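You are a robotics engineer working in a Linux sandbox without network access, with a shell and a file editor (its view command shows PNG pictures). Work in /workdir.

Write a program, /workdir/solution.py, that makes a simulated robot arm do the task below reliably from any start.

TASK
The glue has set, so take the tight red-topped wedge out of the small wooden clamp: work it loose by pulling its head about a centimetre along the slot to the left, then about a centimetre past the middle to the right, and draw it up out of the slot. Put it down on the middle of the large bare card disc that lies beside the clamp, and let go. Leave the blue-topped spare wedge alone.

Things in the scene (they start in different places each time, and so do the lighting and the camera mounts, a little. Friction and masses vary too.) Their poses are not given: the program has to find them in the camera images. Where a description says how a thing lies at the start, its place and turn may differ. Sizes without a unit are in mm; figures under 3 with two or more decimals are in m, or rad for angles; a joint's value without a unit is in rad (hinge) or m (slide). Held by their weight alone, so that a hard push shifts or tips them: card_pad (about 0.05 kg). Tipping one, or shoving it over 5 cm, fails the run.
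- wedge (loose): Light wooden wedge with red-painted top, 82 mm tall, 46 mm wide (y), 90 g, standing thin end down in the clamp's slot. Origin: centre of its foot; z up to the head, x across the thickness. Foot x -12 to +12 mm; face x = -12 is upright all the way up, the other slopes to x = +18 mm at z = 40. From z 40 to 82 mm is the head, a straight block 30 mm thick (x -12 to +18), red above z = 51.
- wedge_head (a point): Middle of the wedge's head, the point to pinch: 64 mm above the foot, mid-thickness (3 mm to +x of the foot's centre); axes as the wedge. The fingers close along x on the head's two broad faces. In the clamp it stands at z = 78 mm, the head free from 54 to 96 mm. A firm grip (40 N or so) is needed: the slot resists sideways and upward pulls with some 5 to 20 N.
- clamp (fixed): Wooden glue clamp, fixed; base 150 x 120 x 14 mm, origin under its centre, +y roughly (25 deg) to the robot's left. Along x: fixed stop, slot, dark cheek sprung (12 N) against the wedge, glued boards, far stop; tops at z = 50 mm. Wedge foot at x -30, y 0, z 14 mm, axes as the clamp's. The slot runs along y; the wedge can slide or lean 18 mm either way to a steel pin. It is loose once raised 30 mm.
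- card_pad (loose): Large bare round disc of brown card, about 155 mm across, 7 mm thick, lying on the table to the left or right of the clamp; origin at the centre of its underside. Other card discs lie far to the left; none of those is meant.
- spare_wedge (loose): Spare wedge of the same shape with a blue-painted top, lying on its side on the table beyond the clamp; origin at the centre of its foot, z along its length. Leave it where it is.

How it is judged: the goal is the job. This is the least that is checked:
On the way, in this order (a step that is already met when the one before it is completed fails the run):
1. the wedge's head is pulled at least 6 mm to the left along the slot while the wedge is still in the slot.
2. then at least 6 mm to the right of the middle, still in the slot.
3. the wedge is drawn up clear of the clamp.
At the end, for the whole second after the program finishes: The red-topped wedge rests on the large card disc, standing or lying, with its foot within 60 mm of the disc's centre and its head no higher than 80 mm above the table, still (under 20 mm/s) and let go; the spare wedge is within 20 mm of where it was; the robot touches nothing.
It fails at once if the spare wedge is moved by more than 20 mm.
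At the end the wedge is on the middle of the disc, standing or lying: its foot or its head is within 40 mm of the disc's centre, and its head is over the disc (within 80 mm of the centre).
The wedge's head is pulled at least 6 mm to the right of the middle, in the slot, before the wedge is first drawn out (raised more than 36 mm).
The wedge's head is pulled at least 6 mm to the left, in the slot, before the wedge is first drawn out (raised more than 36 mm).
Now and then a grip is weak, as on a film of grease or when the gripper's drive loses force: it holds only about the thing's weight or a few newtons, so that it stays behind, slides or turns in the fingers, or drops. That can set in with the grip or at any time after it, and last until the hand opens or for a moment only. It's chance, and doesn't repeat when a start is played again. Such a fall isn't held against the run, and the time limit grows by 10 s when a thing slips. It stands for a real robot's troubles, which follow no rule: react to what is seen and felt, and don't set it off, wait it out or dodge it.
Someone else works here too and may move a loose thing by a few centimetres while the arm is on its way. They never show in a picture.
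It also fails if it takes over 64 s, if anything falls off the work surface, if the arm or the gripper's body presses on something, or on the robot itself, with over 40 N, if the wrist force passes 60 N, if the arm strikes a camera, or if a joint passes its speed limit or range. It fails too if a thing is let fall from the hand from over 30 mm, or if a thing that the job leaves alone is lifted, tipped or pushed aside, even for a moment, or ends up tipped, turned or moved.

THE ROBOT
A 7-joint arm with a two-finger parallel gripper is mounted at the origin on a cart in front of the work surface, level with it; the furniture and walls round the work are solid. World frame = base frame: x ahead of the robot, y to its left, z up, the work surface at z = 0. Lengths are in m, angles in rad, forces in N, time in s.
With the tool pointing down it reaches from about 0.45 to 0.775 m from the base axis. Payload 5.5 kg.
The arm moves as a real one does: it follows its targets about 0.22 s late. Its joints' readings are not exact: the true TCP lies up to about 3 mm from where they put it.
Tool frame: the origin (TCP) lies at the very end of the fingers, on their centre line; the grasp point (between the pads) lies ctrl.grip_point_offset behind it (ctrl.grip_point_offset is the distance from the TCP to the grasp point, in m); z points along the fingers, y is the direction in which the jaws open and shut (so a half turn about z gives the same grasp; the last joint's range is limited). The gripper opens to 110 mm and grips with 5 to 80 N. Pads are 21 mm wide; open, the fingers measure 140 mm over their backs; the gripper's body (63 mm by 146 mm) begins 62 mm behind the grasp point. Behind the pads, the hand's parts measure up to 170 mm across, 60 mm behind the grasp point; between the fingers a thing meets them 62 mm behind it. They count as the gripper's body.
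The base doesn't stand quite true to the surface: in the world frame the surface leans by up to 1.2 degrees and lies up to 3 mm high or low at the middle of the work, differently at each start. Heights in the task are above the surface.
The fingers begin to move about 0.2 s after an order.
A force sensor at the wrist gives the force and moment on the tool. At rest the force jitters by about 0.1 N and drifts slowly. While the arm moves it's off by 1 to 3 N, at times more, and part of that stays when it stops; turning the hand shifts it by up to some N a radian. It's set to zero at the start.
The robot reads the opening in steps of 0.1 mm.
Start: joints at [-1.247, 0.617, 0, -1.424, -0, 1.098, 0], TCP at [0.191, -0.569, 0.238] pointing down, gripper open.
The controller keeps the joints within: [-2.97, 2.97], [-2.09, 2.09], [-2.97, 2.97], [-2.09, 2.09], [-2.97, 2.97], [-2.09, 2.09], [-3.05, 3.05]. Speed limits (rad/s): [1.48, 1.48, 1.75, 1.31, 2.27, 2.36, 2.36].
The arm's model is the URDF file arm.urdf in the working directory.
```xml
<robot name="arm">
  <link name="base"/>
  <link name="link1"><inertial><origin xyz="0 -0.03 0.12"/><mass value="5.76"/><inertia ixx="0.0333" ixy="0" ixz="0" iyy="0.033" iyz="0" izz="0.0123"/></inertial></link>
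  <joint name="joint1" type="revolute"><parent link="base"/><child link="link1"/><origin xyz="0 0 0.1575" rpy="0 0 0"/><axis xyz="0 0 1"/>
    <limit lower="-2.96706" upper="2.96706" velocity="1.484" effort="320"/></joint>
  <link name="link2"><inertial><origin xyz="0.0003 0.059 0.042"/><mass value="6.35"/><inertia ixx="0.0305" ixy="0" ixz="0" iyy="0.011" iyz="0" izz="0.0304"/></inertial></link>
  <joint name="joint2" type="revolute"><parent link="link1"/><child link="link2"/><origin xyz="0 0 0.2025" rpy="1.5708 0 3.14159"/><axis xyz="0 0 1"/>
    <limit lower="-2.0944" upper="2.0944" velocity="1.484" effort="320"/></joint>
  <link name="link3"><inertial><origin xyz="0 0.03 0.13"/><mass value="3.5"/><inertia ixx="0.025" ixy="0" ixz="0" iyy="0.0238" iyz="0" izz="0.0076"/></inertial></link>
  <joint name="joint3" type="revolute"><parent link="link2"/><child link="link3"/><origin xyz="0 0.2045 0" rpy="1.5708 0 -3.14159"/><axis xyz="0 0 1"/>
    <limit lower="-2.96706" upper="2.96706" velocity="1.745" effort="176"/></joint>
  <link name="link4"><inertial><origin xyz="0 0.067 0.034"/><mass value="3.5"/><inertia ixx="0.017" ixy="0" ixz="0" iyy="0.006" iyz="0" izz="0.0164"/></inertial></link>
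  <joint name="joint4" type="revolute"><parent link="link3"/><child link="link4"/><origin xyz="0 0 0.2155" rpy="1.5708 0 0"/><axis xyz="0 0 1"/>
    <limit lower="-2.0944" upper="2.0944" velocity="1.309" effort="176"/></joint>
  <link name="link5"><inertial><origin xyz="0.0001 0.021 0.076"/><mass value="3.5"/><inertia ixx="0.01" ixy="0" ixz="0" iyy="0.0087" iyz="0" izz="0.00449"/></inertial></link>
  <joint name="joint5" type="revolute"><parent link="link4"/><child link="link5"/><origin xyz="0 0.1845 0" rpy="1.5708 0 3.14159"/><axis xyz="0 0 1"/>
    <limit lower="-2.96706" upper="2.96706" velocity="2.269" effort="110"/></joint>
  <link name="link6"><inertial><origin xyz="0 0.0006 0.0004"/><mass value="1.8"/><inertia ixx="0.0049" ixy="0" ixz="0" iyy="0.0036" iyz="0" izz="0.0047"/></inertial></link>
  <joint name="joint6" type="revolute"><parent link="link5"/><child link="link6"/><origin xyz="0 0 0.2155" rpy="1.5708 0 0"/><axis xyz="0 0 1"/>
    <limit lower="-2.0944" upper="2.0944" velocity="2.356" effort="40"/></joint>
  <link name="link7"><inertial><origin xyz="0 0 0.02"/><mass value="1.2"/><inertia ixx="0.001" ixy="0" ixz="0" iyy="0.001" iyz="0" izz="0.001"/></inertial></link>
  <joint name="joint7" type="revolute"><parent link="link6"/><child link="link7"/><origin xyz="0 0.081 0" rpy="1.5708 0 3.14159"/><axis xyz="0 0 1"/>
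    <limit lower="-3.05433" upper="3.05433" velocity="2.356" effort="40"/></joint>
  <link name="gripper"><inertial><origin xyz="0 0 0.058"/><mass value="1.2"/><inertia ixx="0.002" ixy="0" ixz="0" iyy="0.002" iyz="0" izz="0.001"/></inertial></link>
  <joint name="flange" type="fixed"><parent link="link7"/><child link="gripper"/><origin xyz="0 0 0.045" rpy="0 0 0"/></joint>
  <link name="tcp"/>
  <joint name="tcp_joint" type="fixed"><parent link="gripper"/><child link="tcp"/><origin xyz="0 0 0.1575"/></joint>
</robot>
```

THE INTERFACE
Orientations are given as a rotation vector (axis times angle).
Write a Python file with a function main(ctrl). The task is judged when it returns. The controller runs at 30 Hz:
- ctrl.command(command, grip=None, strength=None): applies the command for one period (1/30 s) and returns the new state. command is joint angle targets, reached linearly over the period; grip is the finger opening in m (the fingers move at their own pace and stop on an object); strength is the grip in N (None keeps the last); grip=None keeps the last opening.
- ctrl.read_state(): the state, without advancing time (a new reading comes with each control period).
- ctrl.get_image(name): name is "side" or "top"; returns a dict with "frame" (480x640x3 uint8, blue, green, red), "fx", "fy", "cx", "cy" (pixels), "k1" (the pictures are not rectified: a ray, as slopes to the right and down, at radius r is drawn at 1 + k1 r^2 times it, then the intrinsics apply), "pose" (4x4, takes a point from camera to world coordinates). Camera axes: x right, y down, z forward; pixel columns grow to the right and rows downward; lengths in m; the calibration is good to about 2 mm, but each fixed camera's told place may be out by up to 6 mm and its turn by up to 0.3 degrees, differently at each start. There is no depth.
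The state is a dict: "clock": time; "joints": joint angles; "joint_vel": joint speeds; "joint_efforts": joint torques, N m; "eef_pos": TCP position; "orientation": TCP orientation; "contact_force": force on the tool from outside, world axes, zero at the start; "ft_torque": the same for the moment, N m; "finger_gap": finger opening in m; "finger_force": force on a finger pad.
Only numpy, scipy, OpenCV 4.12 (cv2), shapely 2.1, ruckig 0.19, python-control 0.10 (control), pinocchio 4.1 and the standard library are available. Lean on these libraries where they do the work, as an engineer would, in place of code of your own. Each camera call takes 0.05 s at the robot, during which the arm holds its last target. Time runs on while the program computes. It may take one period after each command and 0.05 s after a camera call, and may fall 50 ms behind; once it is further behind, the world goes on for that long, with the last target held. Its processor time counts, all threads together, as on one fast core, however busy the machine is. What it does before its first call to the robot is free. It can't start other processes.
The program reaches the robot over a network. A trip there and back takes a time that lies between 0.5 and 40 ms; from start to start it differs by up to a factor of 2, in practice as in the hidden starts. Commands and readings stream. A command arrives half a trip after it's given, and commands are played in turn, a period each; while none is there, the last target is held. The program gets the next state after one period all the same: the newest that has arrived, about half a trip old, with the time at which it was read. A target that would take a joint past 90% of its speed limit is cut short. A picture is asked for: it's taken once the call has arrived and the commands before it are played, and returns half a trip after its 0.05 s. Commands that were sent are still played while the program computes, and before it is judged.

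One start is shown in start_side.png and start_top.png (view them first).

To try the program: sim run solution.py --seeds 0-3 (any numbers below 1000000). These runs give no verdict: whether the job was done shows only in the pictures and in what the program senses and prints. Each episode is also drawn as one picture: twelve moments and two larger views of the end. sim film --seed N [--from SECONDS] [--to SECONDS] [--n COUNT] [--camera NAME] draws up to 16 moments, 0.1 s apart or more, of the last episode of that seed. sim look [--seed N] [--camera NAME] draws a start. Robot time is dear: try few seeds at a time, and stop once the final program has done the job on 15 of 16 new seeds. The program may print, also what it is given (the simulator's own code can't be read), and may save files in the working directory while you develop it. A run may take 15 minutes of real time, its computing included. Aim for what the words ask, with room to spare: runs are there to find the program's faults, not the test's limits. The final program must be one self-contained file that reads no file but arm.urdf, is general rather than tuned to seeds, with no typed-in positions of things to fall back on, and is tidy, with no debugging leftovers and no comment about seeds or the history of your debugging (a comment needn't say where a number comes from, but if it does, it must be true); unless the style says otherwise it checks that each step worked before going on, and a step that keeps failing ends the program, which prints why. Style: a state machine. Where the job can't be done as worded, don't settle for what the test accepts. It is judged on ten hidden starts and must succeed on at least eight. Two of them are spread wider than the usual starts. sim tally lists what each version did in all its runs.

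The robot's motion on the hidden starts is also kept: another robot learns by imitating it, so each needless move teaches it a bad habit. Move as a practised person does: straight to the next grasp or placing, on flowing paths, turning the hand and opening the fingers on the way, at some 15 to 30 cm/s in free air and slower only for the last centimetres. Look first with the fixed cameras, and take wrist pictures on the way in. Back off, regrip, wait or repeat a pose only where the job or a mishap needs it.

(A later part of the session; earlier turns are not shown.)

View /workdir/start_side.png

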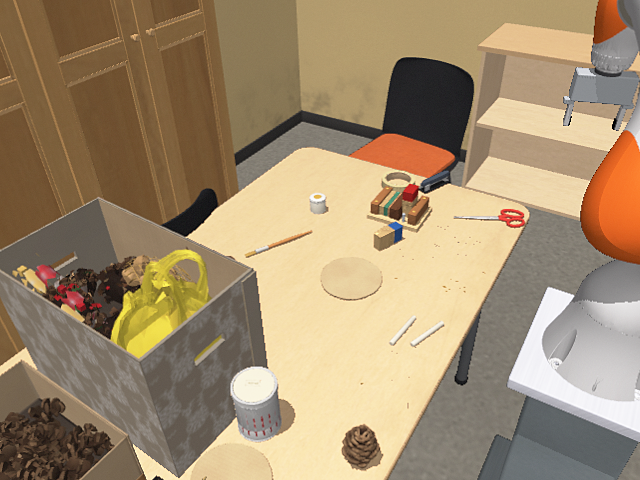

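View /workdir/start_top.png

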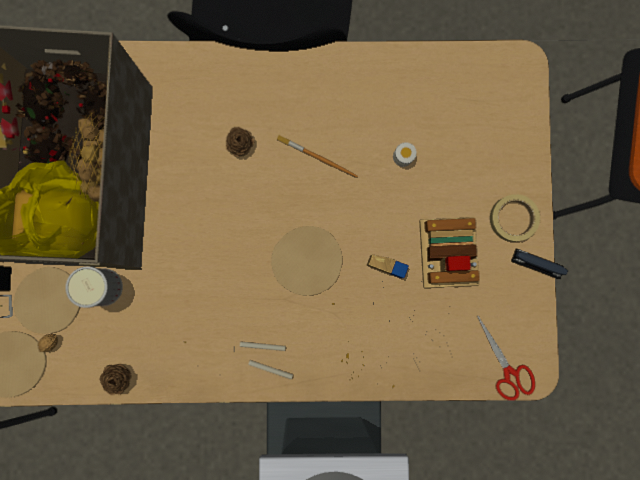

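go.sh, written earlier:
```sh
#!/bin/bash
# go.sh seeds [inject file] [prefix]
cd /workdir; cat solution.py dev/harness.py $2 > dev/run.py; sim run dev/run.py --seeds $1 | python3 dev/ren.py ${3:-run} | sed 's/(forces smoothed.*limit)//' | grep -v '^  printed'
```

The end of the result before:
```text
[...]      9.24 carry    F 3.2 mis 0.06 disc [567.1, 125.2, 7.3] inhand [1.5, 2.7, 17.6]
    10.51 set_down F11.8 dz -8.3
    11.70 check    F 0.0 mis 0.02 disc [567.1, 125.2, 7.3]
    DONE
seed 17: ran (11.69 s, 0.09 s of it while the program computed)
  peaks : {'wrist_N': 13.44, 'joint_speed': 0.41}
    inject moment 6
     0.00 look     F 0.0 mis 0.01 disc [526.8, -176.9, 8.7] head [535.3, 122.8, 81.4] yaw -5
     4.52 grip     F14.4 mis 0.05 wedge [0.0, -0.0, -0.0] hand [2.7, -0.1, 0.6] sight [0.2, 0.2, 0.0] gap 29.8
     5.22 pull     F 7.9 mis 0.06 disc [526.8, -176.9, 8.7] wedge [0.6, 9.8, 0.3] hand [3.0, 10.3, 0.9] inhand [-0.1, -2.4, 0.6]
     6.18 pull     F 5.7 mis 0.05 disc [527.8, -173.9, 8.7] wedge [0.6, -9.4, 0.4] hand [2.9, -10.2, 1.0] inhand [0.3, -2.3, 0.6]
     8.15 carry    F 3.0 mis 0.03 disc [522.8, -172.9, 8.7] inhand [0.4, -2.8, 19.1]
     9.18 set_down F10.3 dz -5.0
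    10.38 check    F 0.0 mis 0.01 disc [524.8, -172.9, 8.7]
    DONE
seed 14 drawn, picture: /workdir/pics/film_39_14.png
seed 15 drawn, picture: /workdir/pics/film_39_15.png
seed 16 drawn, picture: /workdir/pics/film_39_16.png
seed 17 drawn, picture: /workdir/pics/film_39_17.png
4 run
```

```bash
cd /workdir; cat > dev/inj_drop2.py <<'E'
def INJECT(c,job):
    rng=np.random.default_rng(); st=dict(k=None,n=0); at=int(rng.integers(*RANGE))
    def hook(g,s):
        if st['k'] is None:
            if MODE=='edge' and c.tag=='draw':
                st['n']+=1
                if st['n']>at: st['k']=0
            if MODE=='late' and c.tag=='carry' and len(job.motion)<=at: st['k']=0
            if st['k']==0: print('inject',MODE,at)
        if st['k'] is not None and st['k']<6:
            st['k']+=1
            return (0.036 if st['k']<6 else 0.0),s
        return g,s
    c.hook=hook
E
(cat dev/inj_drop2.py; echo "MODE='edge';RANGE=(14,20)") > dev/i3.py; (cat dev/inj_drop2.py; echo "MODE='late';RANGE=(1,12)") > dev/i4.py
dev/go.sh 18,19,20,21 dev/i3.py edge | grep -v ' pull '; dev/go.sh 23,24,25,26 dev/i4.py late | grep -v ' pull '; python3 dev/t6.py data/edge_*.pkl data/late_*.pkl data/slip_15.pkl
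```

View /workdir/pics/z.png

```text
seed 18: ran (18.92 s, 0.47 s of it while the program computed)
  peaks : {'wrist_N': 13.44, 'joint_speed': 0.6}; upsets: ['card_pad was moved 35 mm at 14.6 s']
     0.00 look     F 0.0 mis 0.01 disc [552.0, 195.1, 6.5] head [558.0, -128.9, 77.6] yaw -17
    3.9 s: the grip is not firm
     3.92 grip     F14.4 mis 0.02 wedge [0.0, -0.0, -0.0] hand [-0.4, -0.0, 0.6] sight [0.5, 0.8, 0.0] gap 30.6
     4.36 regrip   F 9.5
     4.89 grip     F 5.2 mis 0.02 wedge [0.0, -0.0, -0.0] hand [-0.2, -0.0, 0.1] sight [-0.1, 0.5, 0.0] gap 29.8
    inject edge 18
    7.9 s: the wedge dropped on the way
     7.86 carry    F 2.7 disc [553.0, 196.1, 6.5] inhand [0.0, 0.9, 0.1]
     9.96 search   F 2.6 mis 0.14 disc [551.0, 194.1, 6.5] wedge [51.4, 15.2, -9.1] hand [-50.1, -220.2, 122.4]
    13.38 grip     F 7.7 wedge [51.4, 15.2, -9.1] hand [33.5, 15.1, 0.8] sight [-0.1, 0.5, 0.0] gap 46.3
    15.35 carry    F 3.9 mis 0.41 disc [584.0, 209.1, 6.5] inhand [-17.9, 0.0, 9.9]
    16.42 set_down F10.3 dz 1.8
    17.62 check    F 0.0 mis 0.30 disc [584.0, 211.1, 6.5]
    DONE
seed 19: ran (17.26 s, 0.45 s of it while the program computed)
  peaks : {'wrist_N': 17.07, 'joint_speed': 0.42}
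     0.00 look     F 0.0 mis 0.01 disc [593.6, 190.5, 8.0] head [559.4, -136.0, 78.4] yaw -18
     3.70 grip     F19.9 mis 0.07 wedge [-0.0, -0.0, 0.0] hand [-1.4, -0.0, 0.3] sight [3.9, 0.7, 0.0] gap 29.9
    inject edge 19
    6.7 s: the wedge dropped on the way
     6.67 carry    F 3.1 disc [594.6, 189.5, 8.0] inhand [-0.3, 1.7, 0.3]
     8.82 search   F 3.2 mis 0.19 disc [592.6, 189.5, 8.0] wedge [88.4, 127.5, -63.0] hand [-32.0, -218.1, 121.6]
    11.83 grip     F12.4 wedge [88.4, 127.5, -63.0] hand [69.7, 136.9, -52.8] sight [3.9, 0.7, 0.0] gap 81.7
    13.64 carry    F 3.0 mis 0.34 disc [591.6, 190.5, 8.0] inhand [-0.0, 20.9, 10.1]
    14.74 set_down F12.6 dz -3.3
    15.95 check    F 0.0 mis 0.31 disc [589.6, 192.5, 8.0]
    DONE
seed 20: ran (19.07 s, 0.73 s of it while the program computed)
  peaks : {'wrist_N': 17.27, 'joint_speed': 0.5}; upsets: ['card_pad was moved 26 mm at 6.7 s']
     0.00 look     F 0.0 mis 0.03 disc [547.1, 145.2, 6.3] head [527.6, -208.3, 79.7] yaw 1
     3.74 grip     F18.7 mis 0.02 wedge [-0.0, 0.0, -0.0] hand [-5.3, -0.1, 0.1] sight [0.8, -0.1, 0.0] gap 29.8
    inject edge 19
    6.7 s: the wedge dropped on the way
     6.71 carry    F 2.9 disc [544.1, 148.2, 6.3] inhand [-0.5, 5.5, 0.1]
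     8.74 search   F 3.8 mis 0.21 disc [526.1, 160.2, 6.3] wedge [-148.1, -25.5, -60.3] hand [-143.0, -153.4, 120.3]
    12.99 grip     F 6.4 wedge [-148.1, -25.5, -60.3] hand [-163.7, -17.9, -43.9] sight [0.8, -0.1, 0.0] gap 47.4
    15.56 carry    F 3.0 mis 0.33 disc [523.1, 165.2, 6.3] inhand [-17.3, 2.9, 16.2]
    16.56 set_down F10.7 dz -0.8
    17.76 check    F 0.0 mis 0.30 disc [523.1, 165.2, 6.3]
    DONE
seed 21: ran (19.1 s, 0.51 s of it while the program computed)
  peaks : {'wrist_N': 17.13, 'joint_speed': 0.62}
     0.00 look     F 0.0 mis 0.02 disc [496.9, -133.7, 7.2] head [482.7, 166.2, 77.9] yaw -16
     4.53 grip     F13.6 mis 0.01 wedge [0.0, -0.0, 0.0] hand [1.0, 0.0, 0.7] sight [-0.7, -0.1, 0.0] gap 29.9
    inject edge 18
    7.5 s: the wedge dropped on the way
     7.46 carry    F 2.8 disc [493.9, -130.7, 7.2] inhand [-0.1, -1.3, 0.7]
     9.42 search   F 3.3 mis 0.07 disc [497.9, -132.7, 7.2] wedge [-109.5, -11.8, -41.8] hand [53.3, -466.7, 122.1]
    12.96 grip     F 6.6 wedge [-109.5, -11.8, -41.8] hand [-125.3, -11.8, -43.3] sight [-0.7, -0.1, 0.0] gap 45.9
    15.32 carry    F 3.0 mis 0.39 disc [494.9, -129.7, 7.2] inhand [-15.8, 2.7, 8.0]
    16.59 set_down F 9.3 dz -9.1
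    17.79 check    F 0.0 mis 0.32 disc [494.9, -131.7, 7.2]
    DONE
seed 18 drawn, picture: /workdir/pics/film_43_18.png
seed 19 drawn, picture: /workdir/pics/film_43_19.png
seed 20 drawn, picture: /workdir/pics/film_43_20.png
seed 21 drawn, picture: /workdir/pics/film_43_21.png
4 run
seed 23: ran (16.48 s, 2.23 s of it while the program computed)
  peaks : {'wrist_N': 17.03, 'joint_speed': 0.4}; upsets: ['card_pad was moved 27 mm at 2.1 s']
     0.00 look     F 0.0 mis 0.02 disc [599.7, -249.3, 7.0] head [574.7, 61.4, 77.4] yaw -16
     4.47 grip     F17.8 mis 0.01 wedge [-0.0, -0.0, -0.0] hand [-2.4, -0.0, 0.1] sight [0.3, 0.6, 0.0] gap 29.8
    inject late 7
     8.20 carry    F 3.3 mis 0.05 disc [621.7, -233.3, 7.0] inhand [0.6, 3.3, 17.6]
    8.5 s: the wedge dropped on the way
     8.53 set_down F 3.5 dz 23.2
    11.1 s: the wedge is not found
    11.05 search   F 3.4 mis 0.43 disc [619.7, -231.3, 7.0] wedge [-0.4, -10.2, 0.4] hand [-47.1, -656.1, 122.5]
    12.9 s: the wedge is not found
    12.88 search   F 2.4 mis 0.42 disc [619.7, -231.3, 7.0] wedge [-0.4, -10.2, 0.4] hand [-166.5, -760.3, 122.6]
    13.5 s: the wedge is not found
    13.48 search   F 0.4 mis 0.50 disc [619.7, -233.3, 7.0] wedge [-0.4, -10.2, 0.4] hand [-168.6, -762.1, 122.6]
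    14.1 s: the wedge is not found
    14.12 search   F 0.3 mis 0.49 disc [619.7, -233.3, 7.0] wedge [-0.4, -10.2, 0.4] hand [-168.6, -762.1, 122.6]
    FAIL the wedge is not found (5 times)
seed 24: ran (19.15 s, 0.42 s of it while the program computed)
  peaks : {'wrist_N': 11.02, 'joint_speed': 0.54}; upsets: ['card_pad was moved 35 mm at 6.4 s']
     0.00 look     F 0.0 mis 0.02 disc [568.6, 127.7, 11.0] head [554.6, -178.6, 81.1] yaw 0
     3.58 grip     F12.3 mis 0.07 wedge [-0.0, -0.0, -0.0] hand [0.7, -0.0, 0.6] sight [1.1, -0.1, 0.0] gap 29.8
    inject late 10
     7.39 carry    F 2.9 mis 0.64 disc [538.6, 113.7, 11.0] inhand [0.7, -0.8, 0.6]
    7.6 s: the wedge dropped on the way
     7.62 set_down F 3.9 dz 47.1
     9.91 search   F 2.9 mis 0.08 disc [538.6, 113.7, 11.0] wedge [132.9, 323.2, -52.9] hand [-28.1, -64.0, 118.9]
    13.70 grip     F 6.7 wedge [132.9, 323.2, -52.9] hand [115.6, 319.0, -43.0] sight [1.1, -0.1, 0.0] gap 45.7
    15.35 carry    F 1.5 mis 0.02 disc [537.6, 112.7, 11.0] inhand [-20.0, -0.8, 17.1]
    16.63 set_down F11.1 dz -10.0
    17.84 check    F 0.0 mis 0.06 disc [537.6, 112.7, 11.0]
    DONE
seed 25: stopped at 8.25 s: the force at the wrist passed 60 N (8.25 s, 0.1 s of it while the program computed)
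  peaks : {'wrist_N': 68.43, 'joint_speed': 0.42}
     0.00 look     F 0.0 mis 0.01 disc [477.3, -216.9, 6.1] head [460.1, 92.4, 77.9] yaw -5
     4.22 grip     F12.8 mis 0.02 wedge [-0.0, -0.0, 0.0] hand [1.0, 0.0, 0.7] sight [-0.2, -0.0, 0.0] gap 29.9
    inject late 2
     7.90 carry    F 2.4 mis 0.01 disc [473.3, -216.9, 6.1] inhand [-0.4, -1.5, 0.7]
seed 26: ran (12.47 s, 0.55 s of it while the program computed)
  peaks : {'wrist_N': 12.79, 'joint_speed': 0.4}
     0.00 look     F 0.0 mis 0.03 disc [639.2, -212.3, 6.5] head [595.3, 78.3, 77.8] yaw 8
     4.38 grip     F13.9 mis 0.05 wedge [-0.0, 0.0, 0.0] hand [1.6, -0.0, 0.8] sight [0.0, -0.2, 0.0] gap 29.8
    inject late 9
     8.00 carry    F 2.9 mis 0.03 disc [641.2, -214.3, 6.5] inhand [0.7, -2.5, 60.7]
    8.3 s: the wedge dropped on the way
     8.27 set_down F 2.6 dz -14.5
    10.73 search   F 3.1 mis 0.05 disc [639.2, -212.3, 6.5] wedge [1.4, -286.9, -8.7] hand [-300.1, -590.6, 122.2]
    DONE
seed 23 drawn, picture: /workdir/pics/film_47_23.png
seed 24 drawn, picture: /workdir/pics/film_47_24.png
seed 25 drawn, picture: /workdir/pics/film_47_25.png
seed 26 drawn, picture: /workdir/pics/film_47_26.png
4 run
data/edge_18.pkl 0 [ 612. -129.   68.] under 54 up [-1. -0. -0.] t 0.31
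data/edge_19.pkl 0 [682. -41.  15.] under 0 up [ 1.  0. -0.] t 0.27
data/edge_20.pkl 0 [ 380. -236.   19.] under -6 up [ 0.94  0.23 -0.24] t 0.57
data/edge_21.pkl 0 [374. 186.  36.] under -13 up [-0.85 -0.24  0.48] t 0.39
data/late_23.pkl 0 None
data/late_23.pkl 1 None
data/late_23.pkl 2 None
data/late_23.pkl 3 None
data/late_23.pkl 4 None
data/late_24.pkl 0 [686. 145.  28.] under 10 up [ 1. -0.  0.] t 0.25
data/late_26.pkl 0 [ 639. -205.   69.] under 5 up [-0. -0.  1.] t 0.45
data/slip_15.pkl 0 [523.  67.  20.] under -2 up [ 0. -1.  0.] t 0.42
```

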